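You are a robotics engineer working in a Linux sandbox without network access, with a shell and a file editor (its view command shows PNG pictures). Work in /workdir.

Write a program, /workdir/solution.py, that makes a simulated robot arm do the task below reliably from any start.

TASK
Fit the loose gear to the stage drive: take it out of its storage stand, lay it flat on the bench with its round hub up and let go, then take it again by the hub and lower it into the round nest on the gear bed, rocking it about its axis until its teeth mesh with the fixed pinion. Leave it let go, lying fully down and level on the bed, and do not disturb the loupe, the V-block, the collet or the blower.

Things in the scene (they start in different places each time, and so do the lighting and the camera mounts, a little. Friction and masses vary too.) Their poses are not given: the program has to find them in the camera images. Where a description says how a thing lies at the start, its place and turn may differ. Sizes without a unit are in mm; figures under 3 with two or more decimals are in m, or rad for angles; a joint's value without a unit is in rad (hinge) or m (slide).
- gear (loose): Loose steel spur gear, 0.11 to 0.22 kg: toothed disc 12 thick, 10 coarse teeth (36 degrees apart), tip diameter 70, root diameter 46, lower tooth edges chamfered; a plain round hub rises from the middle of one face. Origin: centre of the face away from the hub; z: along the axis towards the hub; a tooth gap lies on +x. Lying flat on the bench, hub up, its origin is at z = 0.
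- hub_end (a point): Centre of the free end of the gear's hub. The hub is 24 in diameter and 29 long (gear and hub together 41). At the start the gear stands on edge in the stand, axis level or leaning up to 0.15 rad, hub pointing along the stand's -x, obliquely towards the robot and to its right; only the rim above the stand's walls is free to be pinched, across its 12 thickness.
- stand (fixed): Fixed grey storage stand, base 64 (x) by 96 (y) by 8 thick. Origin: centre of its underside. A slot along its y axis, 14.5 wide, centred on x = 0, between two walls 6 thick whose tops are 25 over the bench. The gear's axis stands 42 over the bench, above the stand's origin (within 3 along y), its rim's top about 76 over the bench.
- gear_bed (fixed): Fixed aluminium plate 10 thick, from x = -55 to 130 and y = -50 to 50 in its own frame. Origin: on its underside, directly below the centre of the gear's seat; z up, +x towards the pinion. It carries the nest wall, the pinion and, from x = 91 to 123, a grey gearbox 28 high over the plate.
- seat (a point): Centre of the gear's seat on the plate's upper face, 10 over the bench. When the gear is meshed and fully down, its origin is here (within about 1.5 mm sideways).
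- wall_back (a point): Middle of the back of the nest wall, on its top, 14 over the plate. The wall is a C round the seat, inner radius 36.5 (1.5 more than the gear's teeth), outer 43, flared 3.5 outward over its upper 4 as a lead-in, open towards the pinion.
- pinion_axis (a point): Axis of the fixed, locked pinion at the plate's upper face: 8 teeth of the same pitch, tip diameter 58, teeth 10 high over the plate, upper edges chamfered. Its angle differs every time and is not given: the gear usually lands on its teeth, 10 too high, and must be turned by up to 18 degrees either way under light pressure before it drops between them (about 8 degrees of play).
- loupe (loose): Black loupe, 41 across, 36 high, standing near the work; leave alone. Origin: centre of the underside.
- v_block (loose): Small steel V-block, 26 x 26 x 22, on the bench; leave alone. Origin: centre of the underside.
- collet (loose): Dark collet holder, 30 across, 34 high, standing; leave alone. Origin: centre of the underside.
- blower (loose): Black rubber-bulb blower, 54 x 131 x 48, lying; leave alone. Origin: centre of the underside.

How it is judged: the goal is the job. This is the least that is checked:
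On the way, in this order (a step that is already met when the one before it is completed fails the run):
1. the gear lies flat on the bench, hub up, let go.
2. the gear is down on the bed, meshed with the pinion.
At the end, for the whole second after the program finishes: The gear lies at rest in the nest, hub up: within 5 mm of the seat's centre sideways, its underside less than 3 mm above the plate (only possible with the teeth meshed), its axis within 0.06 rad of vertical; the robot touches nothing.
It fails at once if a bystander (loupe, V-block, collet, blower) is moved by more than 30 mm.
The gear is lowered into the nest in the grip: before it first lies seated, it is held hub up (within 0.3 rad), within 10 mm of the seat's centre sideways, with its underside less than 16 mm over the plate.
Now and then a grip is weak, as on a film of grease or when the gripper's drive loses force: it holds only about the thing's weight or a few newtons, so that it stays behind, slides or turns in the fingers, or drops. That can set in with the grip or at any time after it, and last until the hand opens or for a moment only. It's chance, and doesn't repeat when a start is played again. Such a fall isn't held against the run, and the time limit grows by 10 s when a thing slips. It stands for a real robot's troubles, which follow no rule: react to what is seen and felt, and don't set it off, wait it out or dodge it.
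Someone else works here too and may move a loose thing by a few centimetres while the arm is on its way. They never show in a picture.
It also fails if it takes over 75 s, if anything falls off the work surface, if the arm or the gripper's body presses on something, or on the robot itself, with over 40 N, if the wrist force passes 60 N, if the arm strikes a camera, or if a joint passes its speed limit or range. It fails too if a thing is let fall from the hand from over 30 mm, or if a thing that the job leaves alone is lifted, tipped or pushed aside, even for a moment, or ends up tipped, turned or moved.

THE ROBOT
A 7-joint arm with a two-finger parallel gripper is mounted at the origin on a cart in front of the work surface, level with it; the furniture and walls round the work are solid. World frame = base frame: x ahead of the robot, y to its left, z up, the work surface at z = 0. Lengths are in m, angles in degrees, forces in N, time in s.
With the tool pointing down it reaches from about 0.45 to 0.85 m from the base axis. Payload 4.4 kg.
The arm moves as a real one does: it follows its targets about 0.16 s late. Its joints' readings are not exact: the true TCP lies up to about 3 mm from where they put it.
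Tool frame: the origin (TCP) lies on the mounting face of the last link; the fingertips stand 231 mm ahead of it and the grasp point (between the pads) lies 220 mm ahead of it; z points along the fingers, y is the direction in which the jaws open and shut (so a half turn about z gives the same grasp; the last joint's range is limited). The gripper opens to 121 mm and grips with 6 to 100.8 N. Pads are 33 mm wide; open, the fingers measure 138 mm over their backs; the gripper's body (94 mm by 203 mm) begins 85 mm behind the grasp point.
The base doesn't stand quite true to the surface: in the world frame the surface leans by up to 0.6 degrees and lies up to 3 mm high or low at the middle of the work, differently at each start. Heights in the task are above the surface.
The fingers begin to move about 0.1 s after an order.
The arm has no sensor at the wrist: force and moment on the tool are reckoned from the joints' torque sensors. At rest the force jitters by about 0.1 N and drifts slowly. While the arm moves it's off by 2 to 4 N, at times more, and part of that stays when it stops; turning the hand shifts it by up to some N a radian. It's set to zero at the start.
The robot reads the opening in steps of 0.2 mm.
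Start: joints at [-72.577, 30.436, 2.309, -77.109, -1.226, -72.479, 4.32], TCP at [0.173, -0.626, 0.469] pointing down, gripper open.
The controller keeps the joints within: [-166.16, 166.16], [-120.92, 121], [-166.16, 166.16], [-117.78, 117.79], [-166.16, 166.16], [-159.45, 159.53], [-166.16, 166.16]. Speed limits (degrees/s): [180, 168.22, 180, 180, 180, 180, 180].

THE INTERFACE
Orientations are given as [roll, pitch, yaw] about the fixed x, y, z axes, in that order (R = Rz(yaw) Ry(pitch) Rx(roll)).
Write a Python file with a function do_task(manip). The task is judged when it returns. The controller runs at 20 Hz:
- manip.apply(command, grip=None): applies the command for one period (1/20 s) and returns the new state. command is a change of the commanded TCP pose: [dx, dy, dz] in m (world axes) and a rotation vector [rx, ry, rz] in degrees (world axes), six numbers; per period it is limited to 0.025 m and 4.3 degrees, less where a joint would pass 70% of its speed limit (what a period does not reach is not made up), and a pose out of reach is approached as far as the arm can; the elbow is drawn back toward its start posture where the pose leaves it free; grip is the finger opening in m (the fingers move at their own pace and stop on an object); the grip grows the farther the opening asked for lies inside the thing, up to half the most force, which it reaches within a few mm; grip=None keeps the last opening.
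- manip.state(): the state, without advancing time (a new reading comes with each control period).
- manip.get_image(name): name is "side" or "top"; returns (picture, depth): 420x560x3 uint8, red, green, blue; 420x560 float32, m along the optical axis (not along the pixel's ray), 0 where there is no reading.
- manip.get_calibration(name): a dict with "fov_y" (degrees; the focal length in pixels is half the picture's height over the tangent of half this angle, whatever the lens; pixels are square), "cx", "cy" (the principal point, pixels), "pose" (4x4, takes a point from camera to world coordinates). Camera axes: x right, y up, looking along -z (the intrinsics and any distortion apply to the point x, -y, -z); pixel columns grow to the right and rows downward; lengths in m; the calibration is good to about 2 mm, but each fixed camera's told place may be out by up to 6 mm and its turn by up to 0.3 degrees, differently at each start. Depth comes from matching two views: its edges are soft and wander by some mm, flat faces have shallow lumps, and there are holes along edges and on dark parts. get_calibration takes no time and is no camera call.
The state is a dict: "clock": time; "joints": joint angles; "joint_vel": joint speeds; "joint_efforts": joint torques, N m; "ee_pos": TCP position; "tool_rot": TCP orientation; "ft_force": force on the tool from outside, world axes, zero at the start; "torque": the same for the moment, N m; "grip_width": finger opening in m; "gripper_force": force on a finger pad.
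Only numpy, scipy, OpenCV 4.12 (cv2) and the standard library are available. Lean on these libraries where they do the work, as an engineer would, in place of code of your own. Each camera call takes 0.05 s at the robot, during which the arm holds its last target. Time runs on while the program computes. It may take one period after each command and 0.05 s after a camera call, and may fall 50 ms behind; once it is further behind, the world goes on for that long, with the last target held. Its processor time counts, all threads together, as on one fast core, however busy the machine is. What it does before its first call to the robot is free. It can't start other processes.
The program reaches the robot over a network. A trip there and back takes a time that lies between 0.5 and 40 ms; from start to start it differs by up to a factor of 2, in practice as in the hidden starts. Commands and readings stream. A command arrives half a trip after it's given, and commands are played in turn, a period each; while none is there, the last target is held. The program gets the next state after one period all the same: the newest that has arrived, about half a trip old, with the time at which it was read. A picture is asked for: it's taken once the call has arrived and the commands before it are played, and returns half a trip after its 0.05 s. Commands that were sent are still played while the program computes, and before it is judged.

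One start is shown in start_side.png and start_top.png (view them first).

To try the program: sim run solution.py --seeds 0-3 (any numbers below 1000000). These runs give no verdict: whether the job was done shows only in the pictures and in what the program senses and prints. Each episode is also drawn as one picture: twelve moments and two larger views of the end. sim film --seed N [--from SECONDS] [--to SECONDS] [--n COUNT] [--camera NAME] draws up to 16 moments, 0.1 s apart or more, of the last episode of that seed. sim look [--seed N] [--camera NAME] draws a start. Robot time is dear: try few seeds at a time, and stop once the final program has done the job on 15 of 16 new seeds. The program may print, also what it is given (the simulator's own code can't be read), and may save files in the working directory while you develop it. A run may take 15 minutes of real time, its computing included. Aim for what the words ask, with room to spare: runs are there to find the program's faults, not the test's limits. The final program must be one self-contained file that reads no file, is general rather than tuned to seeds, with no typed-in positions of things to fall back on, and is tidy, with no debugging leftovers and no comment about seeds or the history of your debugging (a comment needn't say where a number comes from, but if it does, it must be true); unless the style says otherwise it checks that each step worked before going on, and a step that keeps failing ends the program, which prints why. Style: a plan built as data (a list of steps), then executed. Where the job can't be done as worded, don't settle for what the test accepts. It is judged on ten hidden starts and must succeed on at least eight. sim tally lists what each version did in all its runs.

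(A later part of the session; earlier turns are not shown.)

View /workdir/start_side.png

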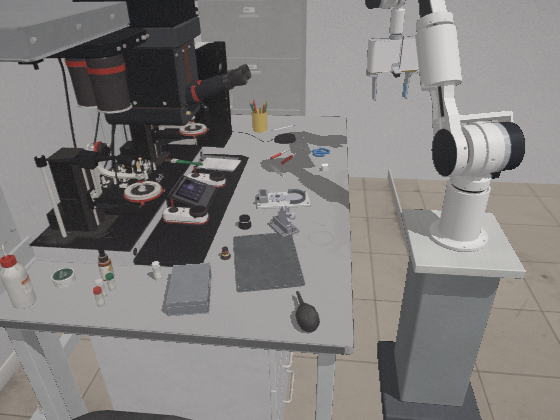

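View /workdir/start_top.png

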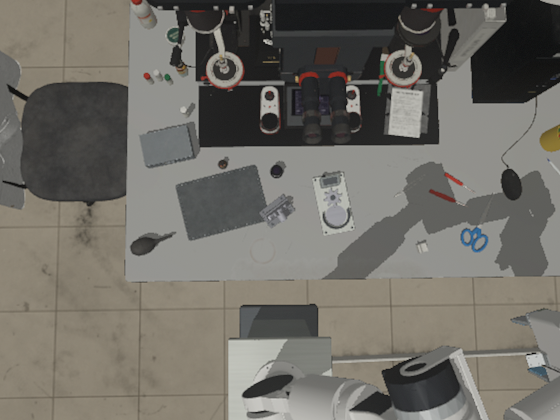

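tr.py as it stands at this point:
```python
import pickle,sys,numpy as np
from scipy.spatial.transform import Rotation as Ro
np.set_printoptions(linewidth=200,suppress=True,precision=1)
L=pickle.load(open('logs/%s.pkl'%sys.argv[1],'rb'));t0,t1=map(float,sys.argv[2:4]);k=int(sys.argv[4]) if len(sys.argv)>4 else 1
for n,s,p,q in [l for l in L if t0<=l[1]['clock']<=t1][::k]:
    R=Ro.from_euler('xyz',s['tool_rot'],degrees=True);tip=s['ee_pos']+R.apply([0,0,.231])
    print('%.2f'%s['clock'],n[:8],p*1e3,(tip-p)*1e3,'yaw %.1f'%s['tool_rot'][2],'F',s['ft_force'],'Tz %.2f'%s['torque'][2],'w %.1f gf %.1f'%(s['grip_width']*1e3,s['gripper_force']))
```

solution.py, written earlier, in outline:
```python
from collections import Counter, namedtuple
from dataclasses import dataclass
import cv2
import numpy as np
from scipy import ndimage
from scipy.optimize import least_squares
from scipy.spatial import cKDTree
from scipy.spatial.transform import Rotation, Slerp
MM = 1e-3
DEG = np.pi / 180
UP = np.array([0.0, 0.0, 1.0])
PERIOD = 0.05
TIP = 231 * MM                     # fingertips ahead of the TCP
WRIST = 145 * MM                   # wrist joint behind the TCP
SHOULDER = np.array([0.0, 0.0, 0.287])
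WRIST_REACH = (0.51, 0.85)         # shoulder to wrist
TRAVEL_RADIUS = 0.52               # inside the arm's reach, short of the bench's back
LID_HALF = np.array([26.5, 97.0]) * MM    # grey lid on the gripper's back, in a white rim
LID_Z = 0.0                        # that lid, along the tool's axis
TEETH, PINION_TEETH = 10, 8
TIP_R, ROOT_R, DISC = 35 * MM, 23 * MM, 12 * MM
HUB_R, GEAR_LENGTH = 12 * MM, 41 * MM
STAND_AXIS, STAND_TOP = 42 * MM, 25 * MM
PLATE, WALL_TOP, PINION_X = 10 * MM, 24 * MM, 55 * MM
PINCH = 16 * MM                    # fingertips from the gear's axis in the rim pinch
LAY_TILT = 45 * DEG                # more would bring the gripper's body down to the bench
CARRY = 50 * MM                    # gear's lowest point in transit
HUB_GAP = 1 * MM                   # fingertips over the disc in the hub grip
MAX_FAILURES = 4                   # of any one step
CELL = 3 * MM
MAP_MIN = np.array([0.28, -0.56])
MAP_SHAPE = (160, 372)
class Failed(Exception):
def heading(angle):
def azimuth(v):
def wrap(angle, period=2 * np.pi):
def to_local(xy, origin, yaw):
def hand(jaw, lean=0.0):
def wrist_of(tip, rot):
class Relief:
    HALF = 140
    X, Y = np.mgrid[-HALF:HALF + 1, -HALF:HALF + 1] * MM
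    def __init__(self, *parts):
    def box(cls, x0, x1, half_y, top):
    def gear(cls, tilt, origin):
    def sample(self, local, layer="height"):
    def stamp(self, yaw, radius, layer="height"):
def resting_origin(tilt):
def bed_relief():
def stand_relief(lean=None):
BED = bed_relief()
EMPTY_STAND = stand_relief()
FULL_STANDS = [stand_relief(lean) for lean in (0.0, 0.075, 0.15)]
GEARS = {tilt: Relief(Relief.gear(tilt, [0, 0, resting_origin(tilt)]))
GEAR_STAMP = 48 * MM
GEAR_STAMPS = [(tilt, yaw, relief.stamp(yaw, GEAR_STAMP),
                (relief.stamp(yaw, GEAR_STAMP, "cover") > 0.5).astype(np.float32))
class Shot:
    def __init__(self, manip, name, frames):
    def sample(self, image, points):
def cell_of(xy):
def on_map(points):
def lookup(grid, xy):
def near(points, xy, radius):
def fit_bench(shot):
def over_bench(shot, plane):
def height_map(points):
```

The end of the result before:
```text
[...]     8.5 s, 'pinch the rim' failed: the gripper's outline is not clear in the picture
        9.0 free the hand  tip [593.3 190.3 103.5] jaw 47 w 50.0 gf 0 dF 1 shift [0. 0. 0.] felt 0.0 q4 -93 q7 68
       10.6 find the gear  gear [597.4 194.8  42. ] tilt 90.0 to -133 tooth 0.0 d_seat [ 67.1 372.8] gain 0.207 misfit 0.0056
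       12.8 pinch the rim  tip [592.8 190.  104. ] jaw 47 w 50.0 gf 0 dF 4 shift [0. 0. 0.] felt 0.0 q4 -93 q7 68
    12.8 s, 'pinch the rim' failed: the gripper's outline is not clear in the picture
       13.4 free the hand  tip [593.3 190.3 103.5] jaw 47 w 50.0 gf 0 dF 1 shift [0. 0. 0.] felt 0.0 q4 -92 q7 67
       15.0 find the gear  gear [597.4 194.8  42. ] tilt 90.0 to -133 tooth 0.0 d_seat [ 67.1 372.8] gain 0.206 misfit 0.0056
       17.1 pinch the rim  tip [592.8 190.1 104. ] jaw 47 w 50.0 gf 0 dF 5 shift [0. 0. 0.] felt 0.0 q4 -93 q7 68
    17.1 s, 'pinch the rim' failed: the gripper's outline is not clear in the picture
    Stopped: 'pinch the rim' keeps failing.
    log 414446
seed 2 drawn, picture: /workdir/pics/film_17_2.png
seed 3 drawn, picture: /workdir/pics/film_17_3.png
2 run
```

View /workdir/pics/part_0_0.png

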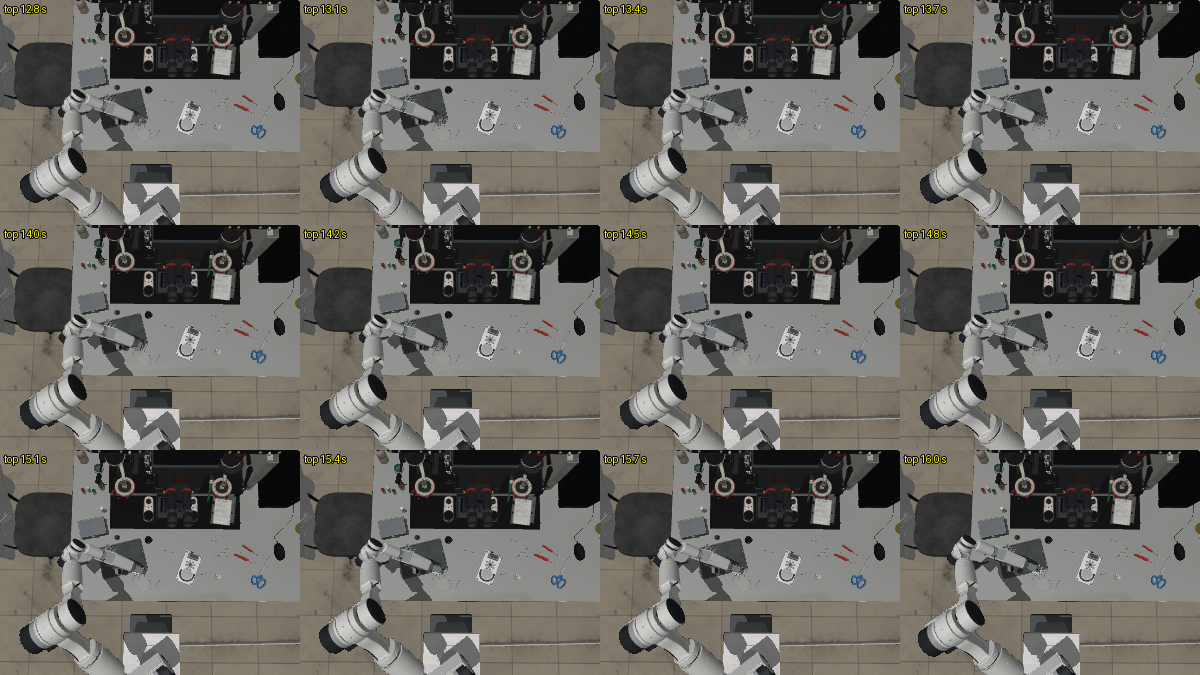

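```bash
cd /workdir; cat > lid.py <<'E'
from solution import *
import pickle,sys,glob
class M:
    def __init__(s,sh):s.sh=sh
    def get_calibration(s,n):return s.sh[3]
    def get_image(s,n):return s.sh[2][0]
def hands(keys):
  for k in keys:
    for sh in pickle.load(open('logs/%s_s.pkl'%k,'rb')):
        if sh[1]=='top' and sh[0].startswith(('pinch','take','carry')):yield sh
if __name__=='__main__':
  o=[]
  for sh in list(hands(sys.argv[1:]))[:5]:
    t=Shot(M(sh),'top',1);s=sh[4];R=Rotation.from_euler('xyz',s['tool_rot'],degrees=True)
    X,Y=np.meshgrid(np.arange(-.07,.07,.0004),np.arange(-.13,.13,.0004))
    W=np.stack([X,Y,0*X],-1)@R.as_matrix().T+s['ee_pos']
    o.append(np.vstack([t.sample(t.grey,W),255*t.sample((t.valid&(t.cloud[...,2]>s['ee_pos'][2]+.03)).astype(float),W)]))
  cv2.imwrite('a.png',np.hstack(o))
E
python3 lid.py 410489 414446; python3 tr.py 410489 27.6 34.2; python3 tr.py 410489 22.5 25.2
```

View /workdir/a.png

```text
27.63 carry it [ 487.3 -119.3   60.3] [ 0.5 -0.3  3.5] yaw -89.4 F [-0.7 -2.1 -1.3] Tz 0.17 w 23.5 gf 49.3
27.68 carry it [ 487.2 -119.3   59.6] [ 0.7 -0.4  3.8] yaw -89.5 F [-0.3 -1.8 -1.1] Tz 0.14 w 23.5 gf 49.3
27.73 carry it [ 487.1 -119.3   59.3] [ 0.6 -0.5  3.5] yaw -89.5 F [-0.5 -1.6 -1.3] Tz 0.12 w 23.5 gf 49.3
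27.78 carry it [ 487.1 -119.3   59.2] [ 0.4 -0.6  2.8] yaw -89.5 F [-0.3 -1.9 -1. ] Tz 0.14 w 23.5 gf 49.3
27.83 rock it  [ 487.1 -119.3   59.2] [ 0.1 -0.6  2. ] yaw -89.5 F [-0.8 -2.3 -1.5] Tz 0.17 w 23.5 gf 49.3
27.88 rock it  [ 487.1 -119.3   59.2] [-0.  -0.5  1.4] yaw -89.5 F [-0.9 -2.2 -1.1] Tz 0.17 w 23.5 gf 49.3
27.93 rock it  [ 487.1 -119.3   59.2] [-0.1 -0.5  1.1] yaw -89.5 F [-0.8 -2.  -1.4] Tz 0.16 w 23.5 gf 49.3
27.98 rock it  [ 487.1 -119.3   59.2] [-0.1 -0.4  0.9] yaw -89.5 F [-0.5 -1.9 -1.2] Tz 0.15 w 23.5 gf 49.3
28.03 rock it  [ 487.1 -119.3   58.6] [-0.1 -0.4  1.4] yaw -89.5 F [-0.4 -1.8 -1.3] Tz 0.14 w 23.5 gf 49.3
28.08 rock it  [ 487.1 -119.3   58. ] [-0.  -0.5  2. ] yaw -89.5 F [-0.4 -1.7 -1.1] Tz 0.14 w 23.5 gf 49.3
28.13 rock it  [ 487.1 -119.3   57.4] [ 0.  -0.5  2.4] yaw -89.5 F [-0.2 -1.7 -0.9] Tz 0.13 w 23.5 gf 49.3
28.18 rock it  [ 487.1 -119.3   56.8] [ 0.1 -0.5  2.7] yaw -89.5 F [-0.3 -1.8 -0.8] Tz 0.13 w 23.5 gf 49.3
28.23 rock it  [ 487.1 -119.3   56.2] [ 0.1 -0.4  2.8] yaw -89.5 F [-0.6 -1.8 -0.7] Tz 0.15 w 23.5 gf 49.3
28.28 rock it  [ 487.1 -119.3   55.6] [ 0.  -0.4  2.7] yaw -89.5 F [-0.7 -2.1 -0.9] Tz 0.17 w 23.5 gf 49.3
28.33 rock it  [ 487.1 -119.3   55. ] [-0.  -0.4  2.7] yaw -89.5 F [-0.6 -1.9 -1. ] Tz 0.15 w 23.5 gf 49.3
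28.38 rock it  [ 487.1 -119.3   54.4] [-0.1 -0.4  2.7] yaw -89.5 F [-0.4 -1.9 -0.8] Tz 0.16 w 23.5 gf 49.3
28.43 rock it  [ 487.1 -119.3   53.8] [-0.1 -0.4  2.7] yaw -89.5 F [-0.1 -2.  -0.9] Tz 0.16 w 23.5 gf 49.3
28.48 rock it  [ 487.1 -119.3   53.2] [-0.1 -0.4  2.6] yaw -89.5 F [ 0.2 -1.9 -1. ] Tz 0.15 w 23.5 gf 49.3
28.53 rock it  [ 487.1 -119.3   52.6] [-0.1 -0.4  2.6] yaw -89.5 F [ 0.2 -2.4 -0.9] Tz 0.19 w 23.5 gf 49.3
28.58 rock it  [ 487.1 -119.3   52. ] [-0.1 -0.4  2.7] yaw -89.5 F [ 0.4 -2.4 -1. ] Tz 0.18 w 23.5 gf 49.3
28.63 rock it  [ 487.1 -119.3   51.4] [-0.1 -0.4  2.7] yaw -89.5 F [ 0.7 -2.4 -0.7] Tz 0.18 w 23.5 gf 49.3
28.68 rock it  [ 487.1 -119.3   50.8] [-0.1 -0.4  2.7] yaw -89.5 F [ 1.  -2.7 -0.6] Tz 0.20 w 23.5 gf 49.3
28.73 rock it  [ 487.1 -119.3   50.2] [-0.1 -0.4  2.7] yaw -89.5 F [ 1.1 -2.8 -0.7] Tz 0.21 w 23.5 gf 49.3
28.78 rock it  [ 487.1 -119.3   49.6] [-0.1 -0.4  2.7] yaw -89.5 F [ 1.  -2.8 -0.2] Tz 0.21 w 23.5 gf 49.3
28.83 rock it  [ 487.1 -119.3   49. ] [-0.1 -0.4  2.7] yaw -89.5 F [ 1.2 -2.6  0.2] Tz 0.20 w 23.5 gf 49.3
28.88 rock it  [ 487.1 -119.3   48.4] [-0.1 -0.4  2.7] yaw -89.5 F [ 1.4 -2.4 -0. ] Tz 0.18 w 23.5 gf 49.3
28.93 rock it  [ 487.1 -119.3   47.8] [-0.1 -0.4  2.7] yaw -89.5 F [ 1.1 -2.1 -0.3] Tz 0.15 w 23.5 gf 49.3
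28.98 rock it  [ 487.1 -119.3   47.2] [-0.1 -0.4  2.7] yaw -89.5 F [ 1.1 -2.1 -0.2] Tz 0.15 w 23.5 gf 49.3
29.03 rock it  [ 487.1 -119.3   46.6] [-0.1 -0.4  2.7] yaw -89.5 F [ 0.8 -2.3 -0.5] Tz 0.17 w 23.5 gf 49.3
29.08 rock it  [ 487.1 -119.3   46. ] [-0.1 -0.4  2.7] yaw -89.5 F [ 1.1 -2.6 -0.5] Tz 0.18 w 23.5 gf 49.3
29.13 rock it  [ 487.1 -119.3   45.4] [-0.1 -0.4  2.7] yaw -89.5 F [ 1.2 -2.8 -0.4] Tz 0.21 w 23.5 gf 49.3
29.18 rock it  [ 487.1 -119.3   44.8] [-0.1 -0.4  2.7] yaw -89.5 F [ 1.1 -3.  -0.1] Tz 0.22 w 23.5 gf 49.3
29.23 rock it  [ 487.1 -119.3   44.2] [-0.1 -0.4  2.7] yaw -89.5 F [ 0.7 -3.3 -0. ] Tz 0.24 w 23.5 gf 49.3
29.28 rock it  [ 487.1 -119.3   43.6] [-0.1 -0.4  2.7] yaw -89.5 F [ 0.2 -3.  -0.5] Tz 0.24 w 23.5 gf 49.3
29.33 rock it  [ 487.1 -119.3   43. ] [-0.1 -0.4  2.7] yaw -89.5 F [ 0.2 -2.7 -0.7] Tz 0.20 w 23.5 gf 49.3
29.38 rock it  [ 487.1 -119.3   42.4] [-0.1 -0.4  2.7] yaw -89.5 F [ 0.1 -2.7 -0.5] Tz 0.20 w 23.5 gf 49.3
29.43 rock it  [ 487.1 -119.3   41.8] [-0.1 -0.4  2.7] yaw -89.5 F [-0.  -2.7  0.1] Tz 0.21 w 23.5 gf 49.3
29.48 rock it  [ 487.1 -119.3   41.2] [-0.1 -0.4  2.7] yaw -89.5 F [-0.1 -2.9  0.1] Tz 0.22 w 23.5 gf 49.3
29.53 rock it  [ 487.1 -119.3   40.6] [-0.1 -0.4  2.7] yaw -89.5 F [-0.3 -3.   0. ] Tz 0.23 w 23.5 gf 49.3
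29.58 rock it  [ 487.1 -119.3   40. ] [-0.1 -0.4  2.7] yaw -89.5 F [-0.3 -2.6  0. ] Tz 0.20 w 23.5 gf 49.3
29.63 rock it  [ 487.1 -119.3   39.4] [-0.1 -0.4  2.7] yaw -89.5 F [-0.5 -3.  -0.1] Tz 0.23 w 23.5 gf 49.3
29.68 rock it  [ 487.1 -119.3   39.2] [-0.1 -0.4  2.3] yaw -89.5 F [-0.3 -2.7 -0.1] Tz 0.21 w 23.5 gf 49.3
29.73 rock it  [ 487.1 -119.3   39. ] [-0.1 -0.4  2. ] yaw -89.5 F [-0.2 -2.7 -0.1] Tz 0.20 w 23.5 gf 49.3
29.78 rock it  [ 487.1 -119.3   38.7] [-0.1 -0.4  1.7] yaw -89.5 F [-0.7 -2.8 -0.1] Tz 0.21 w 23.5 gf 49.3
29.83 rock it  [ 487.1 -119.3   38.5] [-0.1 -0.4  1.5] yaw -89.5 F [-0.8 -3.  -0.1] Tz 0.23 w 23.5 gf 49.3
29.88 rock it  [ 487.1 -119.3   38.3] [-0.1 -0.4  1.5] yaw -89.5 F [-1.  -3.  -0.3] Tz 0.23 w 23.5 gf 49.3
29.93 rock it  [ 487.1 -119.3   38.1] [-0.1 -0.4  1.5] yaw -89.4 F [-1.  -3.3 -0.3] Tz 0.24 w 23.5 gf 49.3
29.98 rock it  [ 487.1 -119.3   37.8] [-0.  -0.2  1.4] yaw -89.2 F [-1.1 -3.3  0.2] Tz 0.26 w 23.5 gf 49.3
30.03 rock it  [ 487.1 -119.3   37.6] [-0.1 -0.1  1.3] yaw -88.7 F [-1.1 -3.4  0.1] Tz 0.26 w 23.5 gf 49.3
30.08 rock it  [ 487.1 -119.3   37.4] [-0.1 -0.1  1.1] yaw -88.2 F [-0.8 -3.1 -0.5] Tz 0.25 w 23.5 gf 49.3
30.13 rock it  [ 487.1 -119.3   37.2] [-0.1  0.   1.2] yaw -88.1 F [-0.4 -2.7 -0.5] Tz 0.23 w 23.5 gf 49.3
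30.18 rock it  [ 487.1 -119.3   36.9] [-0.  -0.   1.3] yaw -88.3 F [-0.6 -2.5 -0.5] Tz 0.20 w 23.5 gf 49.3
30.23 rock it  [ 487.1 -119.3   36.7] [-0.2 -0.1  1.3] yaw -88.8 F [-0.7 -2.5 -0.1] Tz 0.21 w 23.5 gf 49.3
30.28 rock it  [ 487.1 -119.3   36.5] [-0.6 -0.1  1.2] yaw -89.4 F [-0.7 -2.5 -0.5] Tz 0.20 w 23.5 gf 49.3
30.33 rock it  [ 487.1 -119.3   36.3] [-0.9 -0.3  1.2] yaw -90.1 F [-1.3 -2.4  0.3] Tz 0.18 w 23.5 gf 49.3
30.38 rock it  [ 487.1 -119.3   36. ] [-0.9 -0.5  1.2] yaw -90.6 F [-0.6 -2.4 -0. ] Tz 0.18 w 23.5 gf 49.3
30.43 rock it  [ 487.1 -119.3   35.8] [-0.8 -0.7  1.2] yaw -90.8 F [-0.6 -2.4  0.1] Tz 0.17 w 23.5 gf 49.3
30.48 rock it  [ 487.1 -119.3   35.6] [-0.6 -0.8  1.3] yaw -90.6 F [-1.1 -2.7  0. ] Tz 0.19 w 23.5 gf 49.3
30.53 rock it  [ 487.1 -119.3   35.4] [-0.2 -0.7  1.4] yaw -90.2 F [-0.9 -2.4 -0.5] Tz 0.19 w 23.5 gf 49.3
30.58 rock it  [ 487.1 -119.3   35.1] [ 0.3 -0.6  1.4] yaw -89.6 F [-0.2 -2.5 -0.7] Tz 0.18 w 23.5 gf 49.3
30.63 rock it  [ 487.1 -119.3   34.9] [ 0.4 -0.4  1.3] yaw -88.9 F [-0.9 -2.5 -0.4] Tz 0.20 w 23.5 gf 49.3
30.68 rock it  [ 487.1 -119.3   34.7] [ 0.4 -0.1  1.2] yaw -88.3 F [-0.7 -2.1 -0.9] Tz 0.17 w 23.5 gf 49.3
30.73 rock it  [ 487.1 -119.3   34.5] [0.3 0.  1.2] yaw -88.2 F [-0.5 -1.9 -1. ] Tz 0.17 w 23.5 gf 49.3
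30.78 rock it  [ 487.1 -119.3   34.2] [0.3 0.  1.4] yaw -88.3 F [-0.4 -1.8 -1. ] Tz 0.17 w 23.5 gf 49.3
30.83 rock it  [ 487.1 -119.3   34. ] [ 0.3 -0.   1.6] yaw -88.8 F [-0.3 -2.2 -0.9] Tz 0.18 w 23.5 gf 49.3
30.88 rock it  [ 487.1 -119.3   33.8] [-0.1 -0.1  1.7] yaw -89.4 F [-0.4 -2.6 -1. ] Tz 0.21 w 23.5 gf 49.3
30.93 rock it  [ 487.1 -119.3   33.6] [-0.5 -0.3  1.6] yaw -90.1 F [-0.7 -3.1 -0.6] Tz 0.24 w 23.5 gf 49.3
30.98 rock it  [ 487.1 -119.3   33.3] [-0.7 -0.5  1.5] yaw -90.6 F [-0.6 -3.2 -0.7] Tz 0.23 w 23.5 gf 49.3
31.03 rock it  [ 487.1 -119.3   33.1] [-0.7 -0.7  1.4] yaw -90.8 F [-0.5 -3.1 -0.8] Tz 0.23 w 23.5 gf 49.3
31.08 rock it  [ 487.1 -119.3   32.9] [-0.6 -0.8  1.4] yaw -90.6 F [-0.4 -3.  -0.6] Tz 0.21 w 23.5 gf 49.3
31.13 rock it  [ 487.1 -119.3   32.7] [-0.2 -0.7  1.6] yaw -90.2 F [-0.8 -3.  -0.9] Tz 0.23 w 23.5 gf 49.3
31.18 rock it  [ 487.1 -119.3   32.4] [ 0.3 -0.6  1.5] yaw -89.6 F [-0.6 -3.  -1.1] Tz 0.22 w 23.5 gf 49.3
31.23 rock it  [ 487.1 -119.3   32.2] [ 0.5 -0.4  1.4] yaw -88.9 F [-0.3 -2.8 -1.2] Tz 0.22 w 23.5 gf 49.3
31.28 rock it  [ 487.1 -119.3   32. ] [ 0.4 -0.2  1.2] yaw -88.3 F [-0.4 -2.2 -1.2] Tz 0.18 w 23.5 gf 49.3
31.33 rock it  [ 487.1 -119.3   31.8] [0.3 0.  1.2] yaw -88.2 F [ 0.1 -2.  -1.5] Tz 0.17 w 23.5 gf 49.3
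31.38 rock it  [ 487.1 -119.3   31.5] [ 0.3 -0.   1.4] yaw -88.3 F [ 0.3 -1.9 -1.2] Tz 0.17 w 23.5 gf 49.3
31.43 rock it  [ 487.1 -119.3   31.3] [ 0.3 -0.   1.6] yaw -88.8 F [ 0.3 -1.5 -0.7] Tz 0.15 w 23.5 gf 49.3
31.48 rock it  [ 487.1 -119.3   31.1] [0.  0.  1.6] yaw -89.4 F [ 1.  -0.1  0.3] Tz 0.15 w 23.5 gf 49.4
31.53 rock it  [ 487.1 -119.3   30.9] [-0.1  0.1  1.7] yaw -90.1 F [1.5 1.3 0.4] Tz 0.11 w 23.5 gf 49.4
31.58 rock it  [ 487.1 -119.3   30.6] [0.  0.1 1.7] yaw -90.6 F [1.5 1.9 1.8] Tz 0.13 w 23.5 gf 49.4
31.63 rock it  [ 487.1 -119.3   30.4] [0.1 0.1 1.7] yaw -90.7 F [1.1 3.2 3.6] Tz 0.09 w 23.5 gf 49.4
31.68 rock it  [ 487.1 -119.2   30.9] [0.1 0.1 1. ] yaw -90.6 F [0.  3.1 4.1] Tz 0.08 w 23.5 gf 49.3
31.73 rock it  [ 487.1 -119.2   30.9] [ 0.3 -0.1  0.9] yaw -90.2 F [ 0.8  0.9 -2. ] Tz 0.09 w 23.5 gf 49.3
31.78 rock it  [ 487.1 -119.2   30.6] [ 0.1 -0.1  0.8] yaw -89.6 F [ 0.6  2.5 -1. ] Tz 0.04 w 23.5 gf 49.3
31.83 rock it  [ 487.1 -119.2   30.4] [-0.1  0.   0.7] yaw -88.9 F [ 0.7  2.3 -1.7] Tz 0.03 w 23.5 gf 49.3
31.88 rock it  [ 487.1 -119.2   30.2] [-0.2  0.1  0.7] yaw -88.3 F [ 0.3  2.5 -1.9] Tz 0.01 w 23.5 gf 49.3
31.93 rock it  [ 487.1 -119.1   30. ] [-0.2  0.1  0.9] yaw -88.2 F [ 0.1  2.7 -1.5] Tz 0.00 w 23.5 gf 49.3
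31.98 rock it  [ 487.1 -119.1   29.7] [-0.1  0.   1.1] yaw -88.3 F [ 0.5  2.9 -2. ] Tz 0.02 w 23.5 gf 49.3
32.03 rock it  [ 487.1 -119.1   29.5] [ 0.  -0.   1.3] yaw -88.8 F [ 1.1  2.9 -1.8] Tz 0.05 w 23.5 gf 49.4
32.08 rock it  [ 487.1 -119.1   29.3] [-0.  -0.1  1.5] yaw -89.4 F [ 1.1  3.4 -2.3] Tz 0.06 w 23.5 gf 49.4
32.13 rock it  [ 487.1 -119.1   29.1] [-0.  -0.1  1.6] yaw -90.1 F [ 1.4  3.8 -2. ] Tz 0.07 w 23.5 gf 49.4
32.18 rock it  [ 487.2 -119.1   28.8] [-0.  -0.2  1.6] yaw -90.6 F [ 1.7  4.6 -1.5] Tz 0.05 w 23.5 gf 49.4
32.23 rock it  [ 487.2 -119.    28.6] [-0.1 -0.2  1.5] yaw -90.8 F [ 1.4  4.8 -1. ] Tz 0.05 w 23.5 gf 49.4
32.28 rock it  [ 487.2 -119.    28.4] [-0.2 -0.2  1.5] yaw -90.6 F [ 0.5  4.7 -1.3] Tz 0.00 w 23.5 gf 49.3
32.33 rock it  [ 487.2 -119.    28.2] [-0.2 -0.2  1.6] yaw -90.2 F [ 0.3  4.3 -1.4] Tz 0.03 w 23.5 gf 49.3
32.38 rock it  [ 487.2 -119.    27.9] [-0.1 -0.2  1.5] yaw -89.6 F [ 0.2  4.  -1.4] Tz 0.04 w 23.5 gf 49.3
32.43 rock it  [ 487.2 -119.    27.7] [-0.1 -0.2  1.3] yaw -88.9 F [-1.4  3.3 -1.4] Tz 0.07 w 23.5 gf 49.3
32.48 rock it  [ 487.2 -119.    27.5] [-0.1 -0.1  1.1] yaw -88.3 F [-1.9  2.7 -1.1] Tz 0.09 w 23.5 gf 49.3
32.53 rock it  [ 487.2 -119.    27.3] [-0.1 -0.1  1.2] yaw -88.2 F [-1.7  2.8 -1. ] Tz 0.09 w 23.5 gf 49.3
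32.58 rock it  [ 487.2 -119.    27. ] [-0.  -0.2  1.4] yaw -88.3 F [-1.6  2.6 -0.9] Tz 0.12 w 23.5 gf 49.3
32.63 rock it  [ 487.2 -119.    26.8] [ 0.2 -0.1  1.5] yaw -88.8 F [-0.3  2.4 -0.7] Tz 0.19 w 23.5 gf 49.4
32.68 rock it  [ 487.2 -119.    26.6] [ 0.2 -0.2  1.6] yaw -89.4 F [ 0.1  3.3 -0.7] Tz 0.16 w 23.5 gf 49.4
32.73 rock it  [ 487.2 -119.    26.4] [ 0.2 -0.2  1.6] yaw -90.1 F [ 0.2  4.1 -0.6] Tz 0.14 w 23.5 gf 49.4
32.78 rock it  [ 487.2 -119.    26.1] [ 0.1 -0.2  1.6] yaw -90.6 F [ 0.7  4.3 -0. ] Tz 0.16 w 23.5 gf 49.4
32.83 rock it  [ 487.2 -119.    25.9] [ 0.  -0.1  1.5] yaw -90.7 F [ 0.   4.6 -0.1] Tz 0.13 w 23.5 gf 49.4
32.88 rock it  [ 487.2 -119.    25.7] [-0.  -0.1  1.6] yaw -90.6 F [-0.9  4.5 -0.2] Tz 0.07 w 23.5 gf 49.3
32.93 rock it  [ 487.2 -119.    25.5] [-0.  -0.2  1.7] yaw -90.2 F [-1.   4.7 -0.1] Tz 0.07 w 23.5 gf 49.3
32.98 rock it  [ 487.2 -119.    25.2] [-0.1 -0.2  1.6] yaw -89.6 F [-1.5  4.2  0.1] Tz 0.09 w 23.5 gf 49.3
33.03 rock it  [ 487.2 -119.    25. ] [-0.2 -0.1  1.4] yaw -89.0 F [-1.   4.3  0.5] Tz 0.06 w 23.5 gf 49.3
33.08 rock it  [ 487.2 -119.    24.8] [-0.2 -0.1  1.2] yaw -88.4 F [-1.2  3.6  0.5] Tz 0.09 w 23.5 gf 49.3
33.13 rock it  [ 487.2 -119.    24.6] [-0.2 -0.1  1.3] yaw -88.3 F [-1.4  3.7  0.1] Tz 0.08 w 23.5 gf 49.3
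33.18 rock it  [ 487.2 -119.    24.3] [-0.1 -0.1  1.5] yaw -88.4 F [-1.4  3.8  0.6] Tz 0.09 w 23.5 gf 49.3
33.23 rock it  [ 487.2 -119.    24.1] [ 0.  -0.1  1.6] yaw -88.8 F [-0.1  3.4  0.9] Tz 0.17 w 23.5 gf 49.4
33.28 rock it  [ 487.2 -119.    23.9] [ 0.1 -0.1  1.6] yaw -89.4 F [0.1 3.7 0.3] Tz 0.18 w 23.5 gf 49.4
33.33 rock it  [ 487.2 -119.    23.7] [ 0.2 -0.1  1.6] yaw -90.0 F [0.7 4.1 0.4] Tz 0.17 w 23.5 gf 49.4
33.38 rock it  [ 487.2 -119.    23.4] [ 0.2 -0.1  1.6] yaw -90.6 F [0.3 4.4 0.3] Tz 0.18 w 23.5 gf 49.4
33.43 rock it  [ 487.2 -119.    23.2] [ 0.2 -0.   1.6] yaw -90.7 F [0.7 5.3 3.6] Tz 0.15 w 23.5 gf 49.3
33.48 rock it  [ 487.2 -119.    23.6] [ 0.2 -0.   1.1] yaw -90.6 F [-0.6  5.2  4.8] Tz 0.09 w 23.3 gf 49.3
33.53 rock it  [ 487.2 -119.    23.6] [ 0.2 -0.1  1. ] yaw -90.2 F [-2.   6.5  7.4] Tz 0.00 w 23.3 gf 49.2
33.58 rock it  [ 487.2 -118.9   23.6] [ 0.2 -0.1  1. ] yaw -89.6 F [-2.3  6.1  9.8] Tz 0.01 w 23.3 gf 49.2
33.63 rock it  [ 487.2 -118.9   23.6] [ 0.1 -0.1  1. ] yaw -89.0 F [-2.2  5.3  9.1] Tz 0.04 w 23.3 gf 49.2
33.68 rock it  [ 487.2 -118.9   23.6] [ 0.1 -0.   0.9] yaw -88.4 F [-2.   4.1  7.9] Tz 0.08 w 23.3 gf 49.2
33.73 let go [ 487.2 -118.9   23.6] [ 0.  -0.1  1. ] yaw -88.3 F [-1.9  4.1  7.3] Tz 0.08 w 23.3 gf 49.2
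33.78 let go [ 487.2 -118.9   23.6] [ 0.  -0.1  1. ] yaw -88.3 F [-1.8  4.1  7.1] Tz 0.10 w 23.3 gf 49.2
33.83 let go [ 487.2 -118.9   23.6] [ 0.2 -0.3  1. ] yaw -88.4 F [-1.4 -2.1  0.4] Tz 0.16 w 25.4 gf 0.0
33.88 let go [ 487.2 -118.9   23.6] [ 0.4 -1.   1.1] yaw -88.6 F [-1.6 -2.7  0.4] Tz 0.19 w 31.2 gf 0.0
33.93 let go [ 487.2 -118.9   23.6] [ 0.3 -1.5  1.1] yaw -88.7 F [-1.4 -2.9  0.2] Tz 0.21 w 36.8 gf 0.0
33.98 let go [ 487.2 -118.9   23.6] [ 0.2 -1.7  1.1] yaw -88.7 F [-1.1 -3.   0.2] Tz 0.22 w 38.9 gf 0.0
34.03 let go [ 487.2 -118.9   23.6] [ 0.2 -1.7  1.1] yaw -88.7 F [-0.9 -2.7  0.1] Tz 0.22 w 39.7 gf 0.0
34.08 let go [ 487.2 -118.9   23.6] [ 0.2 -1.7  1. ] yaw -88.7 F [-0.8 -2.7  0.1] Tz 0.21 w 39.9 gf 0.0
34.13 let go [ 487.2 -118.9   23.6] [ 0.1 -1.6  1. ] yaw -88.8 F [-0.9 -2.8  0. ] Tz 0.23 w 40.0 gf 0.0
34.18 stand as [ 487.2 -118.9   24.1] [ 0.1 -1.5  0.5] yaw -88.8 F [-1.  -2.8 -0.2] Tz 0.22 w 40.0 gf 0.0
22.51 take the [490.5  66.1  18.4] [-0.  -0.4  1.8] yaw -82.1 F [ 0.4 -3.9 -0.7] Tz 0.30 w 50.0 gf 0.0
22.56 take the [490.5  66.1  18.2] [-0.1 -0.4  1.6] yaw -82.1 F [ 0.5 -4.  -0.7] Tz 0.30 w 50.0 gf 0.0
22.61 take the [490.5  66.1  17.9] [-0.1 -0.4  1.5] yaw -82.1 F [ 0.4 -4.3 -1. ] Tz 0.33 w 50.0 gf 0.0
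22.66 take the [490.5  66.1  17.7] [-0.1 -0.4  1.5] yaw -82.1 F [ 0.3 -4.1 -0.8] Tz 0.30 w 50.0 gf 0.0
22.71 take the [490.5  66.1  17.4] [-0.  -0.4  1.5] yaw -82.1 F [ 0.4 -4.1 -0.5] Tz 0.32 w 50.0 gf 0.0
22.76 take the [490.5  66.1  17.2] [-0.  -0.4  1.6] yaw -82.1 F [ 0.3 -4.3 -0.4] Tz 0.33 w 50.0 gf 0.0
22.81 take the [490.5  66.1  16.9] [ 0.  -0.4  1.6] yaw -82.1 F [ 0.4 -3.9 -0.4] Tz 0.30 w 50.0 gf 0.0
22.86 take the [490.5  66.1  16.7] [ 0.  -0.4  1.6] yaw -82.1 F [ 0.3 -3.8 -0.5] Tz 0.29 w 50.0 gf 0.0
22.91 take the [490.5  66.1  16.4] [ 0.  -0.4  1.6] yaw -82.1 F [ 0.4 -3.8 -0.3] Tz 0.29 w 50.0 gf 0.0
22.96 take the [490.5  66.1  16.2] [ 0.  -0.4  1.6] yaw -82.1 F [ 0.3 -3.7 -0.2] Tz 0.29 w 50.0 gf 0.0
23.01 take the [490.5  66.1  15.9] [ 0.  -0.4  1.6] yaw -82.1 F [ 0.3 -3.5 -0.1] Tz 0.27 w 50.0 gf 0.0
23.06 take the [490.5  66.1  15.7] [-0.  -0.4  1.6] yaw -82.1 F [ 0.2 -3.6  0.2] Tz 0.28 w 50.0 gf 0.0
23.11 take the [490.5  66.1  15.4] [-0.  -0.4  1.5] yaw -82.1 F [ 0.1 -3.8  0.2] Tz 0.29 w 50.0 gf 0.0
23.16 take the [490.5  66.1  15.2] [-0.  -0.4  1.5] yaw -82.1 F [ 0.1 -3.8  0.5] Tz 0.29 w 50.0 gf 0.0
23.21 take the [490.5  66.1  14.9] [-0.  -0.4  1.5] yaw -82.1 F [ 0.1 -3.6  0.4] Tz 0.28 w 50.0 gf 0.0
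23.26 take the [490.5  66.1  14.7] [-0.  -0.4  1.5] yaw -82.1 F [-0.1 -3.4  0.5] Tz 0.26 w 50.0 gf 0.0
23.31 take the [490.5  66.1  14.4] [-0.  -0.4  1.5] yaw -82.1 F [-0.3 -3.4  1.1] Tz 0.26 w 50.0 gf 0.3
23.36 take the [490.5  66.1  14.2] [ 0.1 -0.4  1.6] yaw -82.1 F [-0.1 -2.9  1.6] Tz 0.23 w 50.0 gf 0.6
23.41 take the [490.5  66.1  13.9] [ 0.2 -0.3  1.6] yaw -82.1 F [-0.1 -3.   1.8] Tz 0.25 w 50.0 gf 0.7
23.46 take the [490.5  66.1  13.7] [ 0.4 -0.3  1.7] yaw -82.1 F [ 0.1 -3.2  2.2] Tz 0.27 w 50.0 gf 0.8
23.51 take the [490.5  66.1  13.4] [ 0.5 -0.3  1.7] yaw -82.1 F [ 0.  -3.5  2.6] Tz 0.29 w 50.0 gf 0.9
23.56 take the [490.5  66.1  13.2] [ 0.5 -0.3  1.8] yaw -82.1 F [-0.8 -2.9  8.7] Tz 0.28 w 50.0 gf 3.9
23.61 take the [490.5  66.1  14.4] [ 0.5 -0.3  0.5] yaw -82.1 F [-1.6 -2.5 12.6] Tz 0.28 w 50.0 gf 5.9
23.66 take the [490.5  66.1  16. ] [ 0.5 -0.3 -1.1] yaw -82.1 F [-1.8 -2.6 13.1] Tz 0.28 w 50.0 gf 6.2
23.71 take the [490.5  66.1  16. ] [ 0.5 -0.3 -1.1] yaw -82.1 F [-1.8 -2.7 11.8] Tz 0.28 w 50.0 gf 5.6
23.76 take the [490.5  66.1  16. ] [ 0.5 -0.3 -0.9] yaw -82.1 F [-0.4 -3.5  3. ] Tz 0.26 w 50.0 gf 1.1
23.81 take the [490.5  66.1  16. ] [ 0.3 -0.3 -0.6] yaw -82.1 F [-0.5 -3.8  2.6] Tz 0.27 w 50.0 gf 0.7
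23.86 take the [490.5  66.1  16. ] [ 0.  -0.3 -0.4] yaw -82.1 F [ 0.2 -3.7  3. ] Tz 0.27 w 50.0 gf 0.7
23.91 take the [490.5  66.1  16. ] [-0.2 -0.3 -0.2] yaw -82.1 F [-0.  -3.5  3.2] Tz 0.25 w 50.0 gf 0.7
23.96 take the [490.5  66.1  16. ] [-0.3 -0.3 -0.1] yaw -82.1 F [ 0.  -3.4  3. ] Tz 0.23 w 50.0 gf 0.7
24.01 take the [490.5  66.1  16. ] [-0.4 -0.2  0. ] yaw -82.1 F [ 0.1 -3.   2. ] Tz 0.22 w 50.0 gf 0.3
24.06 take the [490.5  66.1  16. ] [-0.5 -0.2  0.1] yaw -82.1 F [-0.3 -3.   1.7] Tz 0.23 w 48.7 gf 0.0
24.11 take the [490.5  66.1  16. ] [-0.6 -0.2  0.1] yaw -82.1 F [-0.2 -2.9  1.7] Tz 0.24 w 46.2 gf 0.0
24.16 take the [490.5  66.1  16. ] [-0.6 -0.2  0.2] yaw -82.1 F [-0.1 -2.9  1.7] Tz 0.22 w 43.4 gf 0.0
24.21 take the [490.5  66.1  16. ] [-0.6 -0.3  0.2] yaw -82.1 F [-0.  -2.9  1.7] Tz 0.23 w 40.6 gf 0.0
24.26 take the [490.5  66.1  16. ] [-0.6 -0.3  0.3] yaw -82.1 F [ 0.1 -2.9  1.7] Tz 0.23 w 37.6 gf 0.0
24.31 take the [490.5  66.1  16. ] [-0.5 -0.4  0.3] yaw -82.1 F [-0.1 -3.   1.7] Tz 0.23 w 34.6 gf 0.0
24.36 take the [490.5  66.1  16. ] [-0.5 -0.5  0.4] yaw -82.1 F [ 0.  -3.2  1.7] Tz 0.24 w 31.6 gf 0.0
24.41 take the [490.5  66.1  16. ] [-0.5 -0.6  0.5] yaw -82.1 F [-0.1 -3.3  1.6] Tz 0.25 w 28.6 gf 0.0
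24.46 take the [490.5  66.1  16. ] [-0.4 -0.6  0.5] yaw -82.1 F [ 0.1 -3.1  1.7] Tz 0.24 w 25.6 gf 0.0
24.51 take the [490.5  66.1  16. ] [-0.2 -0.5  0.6] yaw -82.1 F [-0.2 -3.1  5.3] Tz 0.23 w 23.7 gf 34.4
24.56 take the [490.5  66.1  16. ] [-0.2 -0.5  0.7] yaw -82.1 F [-0.1 -3.2  2.3] Tz 0.24 w 23.5 gf 49.4
24.61 take the [490.5  66.1  16. ] [-0.2 -0.5  0.7] yaw -82.1 F [ 0.  -3.5  1.9] Tz 0.24 w 23.5 gf 49.4
24.66 take the [490.5  66.1  16. ] [-0.2 -0.5  0.7] yaw -82.1 F [ 0.1 -3.5  1.9] Tz 0.24 w 23.5 gf 49.4
24.71 take the [490.5  66.1  16. ] [-0.2 -0.5  0.7] yaw -82.1 F [ 0.1 -3.5  1.8] Tz 0.24 w 23.5 gf 49.4
24.76 take the [490.5  66.1  16. ] [-0.2 -0.4  0.7] yaw -82.1 F [ 0.  -3.4  1.8] Tz 0.25 w 23.5 gf 49.4
24.81 take the [490.5  66.1  16. ] [-0.2 -0.4  0.7] yaw -82.1 F [ 0.1 -3.5  1.8] Tz 0.25 w 23.5 gf 49.4
24.86 take the [490.5  66.1  16. ] [-0.2 -0.4  0.7] yaw -82.1 F [ 0.1 -3.6  1.9] Tz 0.25 w 23.5 gf 49.4
24.91 take the [490.5  66.1  16.2] [-0.2 -0.4  0.6] yaw -82.1 F [ 0.1 -3.5  1.9] Tz 0.25 w 23.5 gf 49.4
24.96 take the [490.5  66.1  16.9] [-0.2 -0.4 -0.2] yaw -82.1 F [-0.  -3.5  1.7] Tz 0.25 w 23.5 gf 49.4
25.01 take the [490.5  66.1  18.8] [-0.1 -0.4 -2. ] yaw -82.1 F [ 0.2 -3.3  0.6] Tz 0.25 w 23.5 gf 49.3
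25.06 take the [490.5  66.1  21.8] [-0.2 -0.3 -4.8] yaw -82.1 F [ 0.1 -3.1 -0.2] Tz 0.25 w 23.5 gf 49.3
25.11 take the [490.5  66.1  26. ] [-0.4 -0.3 -8.1] yaw -82.1 F [ 0.1 -2.7 -0.4] Tz 0.22 w 23.5 gf 49.3
25.16 take the [490.5  66.1  30.7] [ -0.6  -0.4 -11.2] yaw -82.1 F [ 0.5 -2.6 -1.3] Tz 0.21 w 23.5 gf 49.3
[ WARN:0@0.503] global loadsave.cpp:1063 imwrite_ Unsupported depth image for selected encoder is fallbacked to CV_8U.
```

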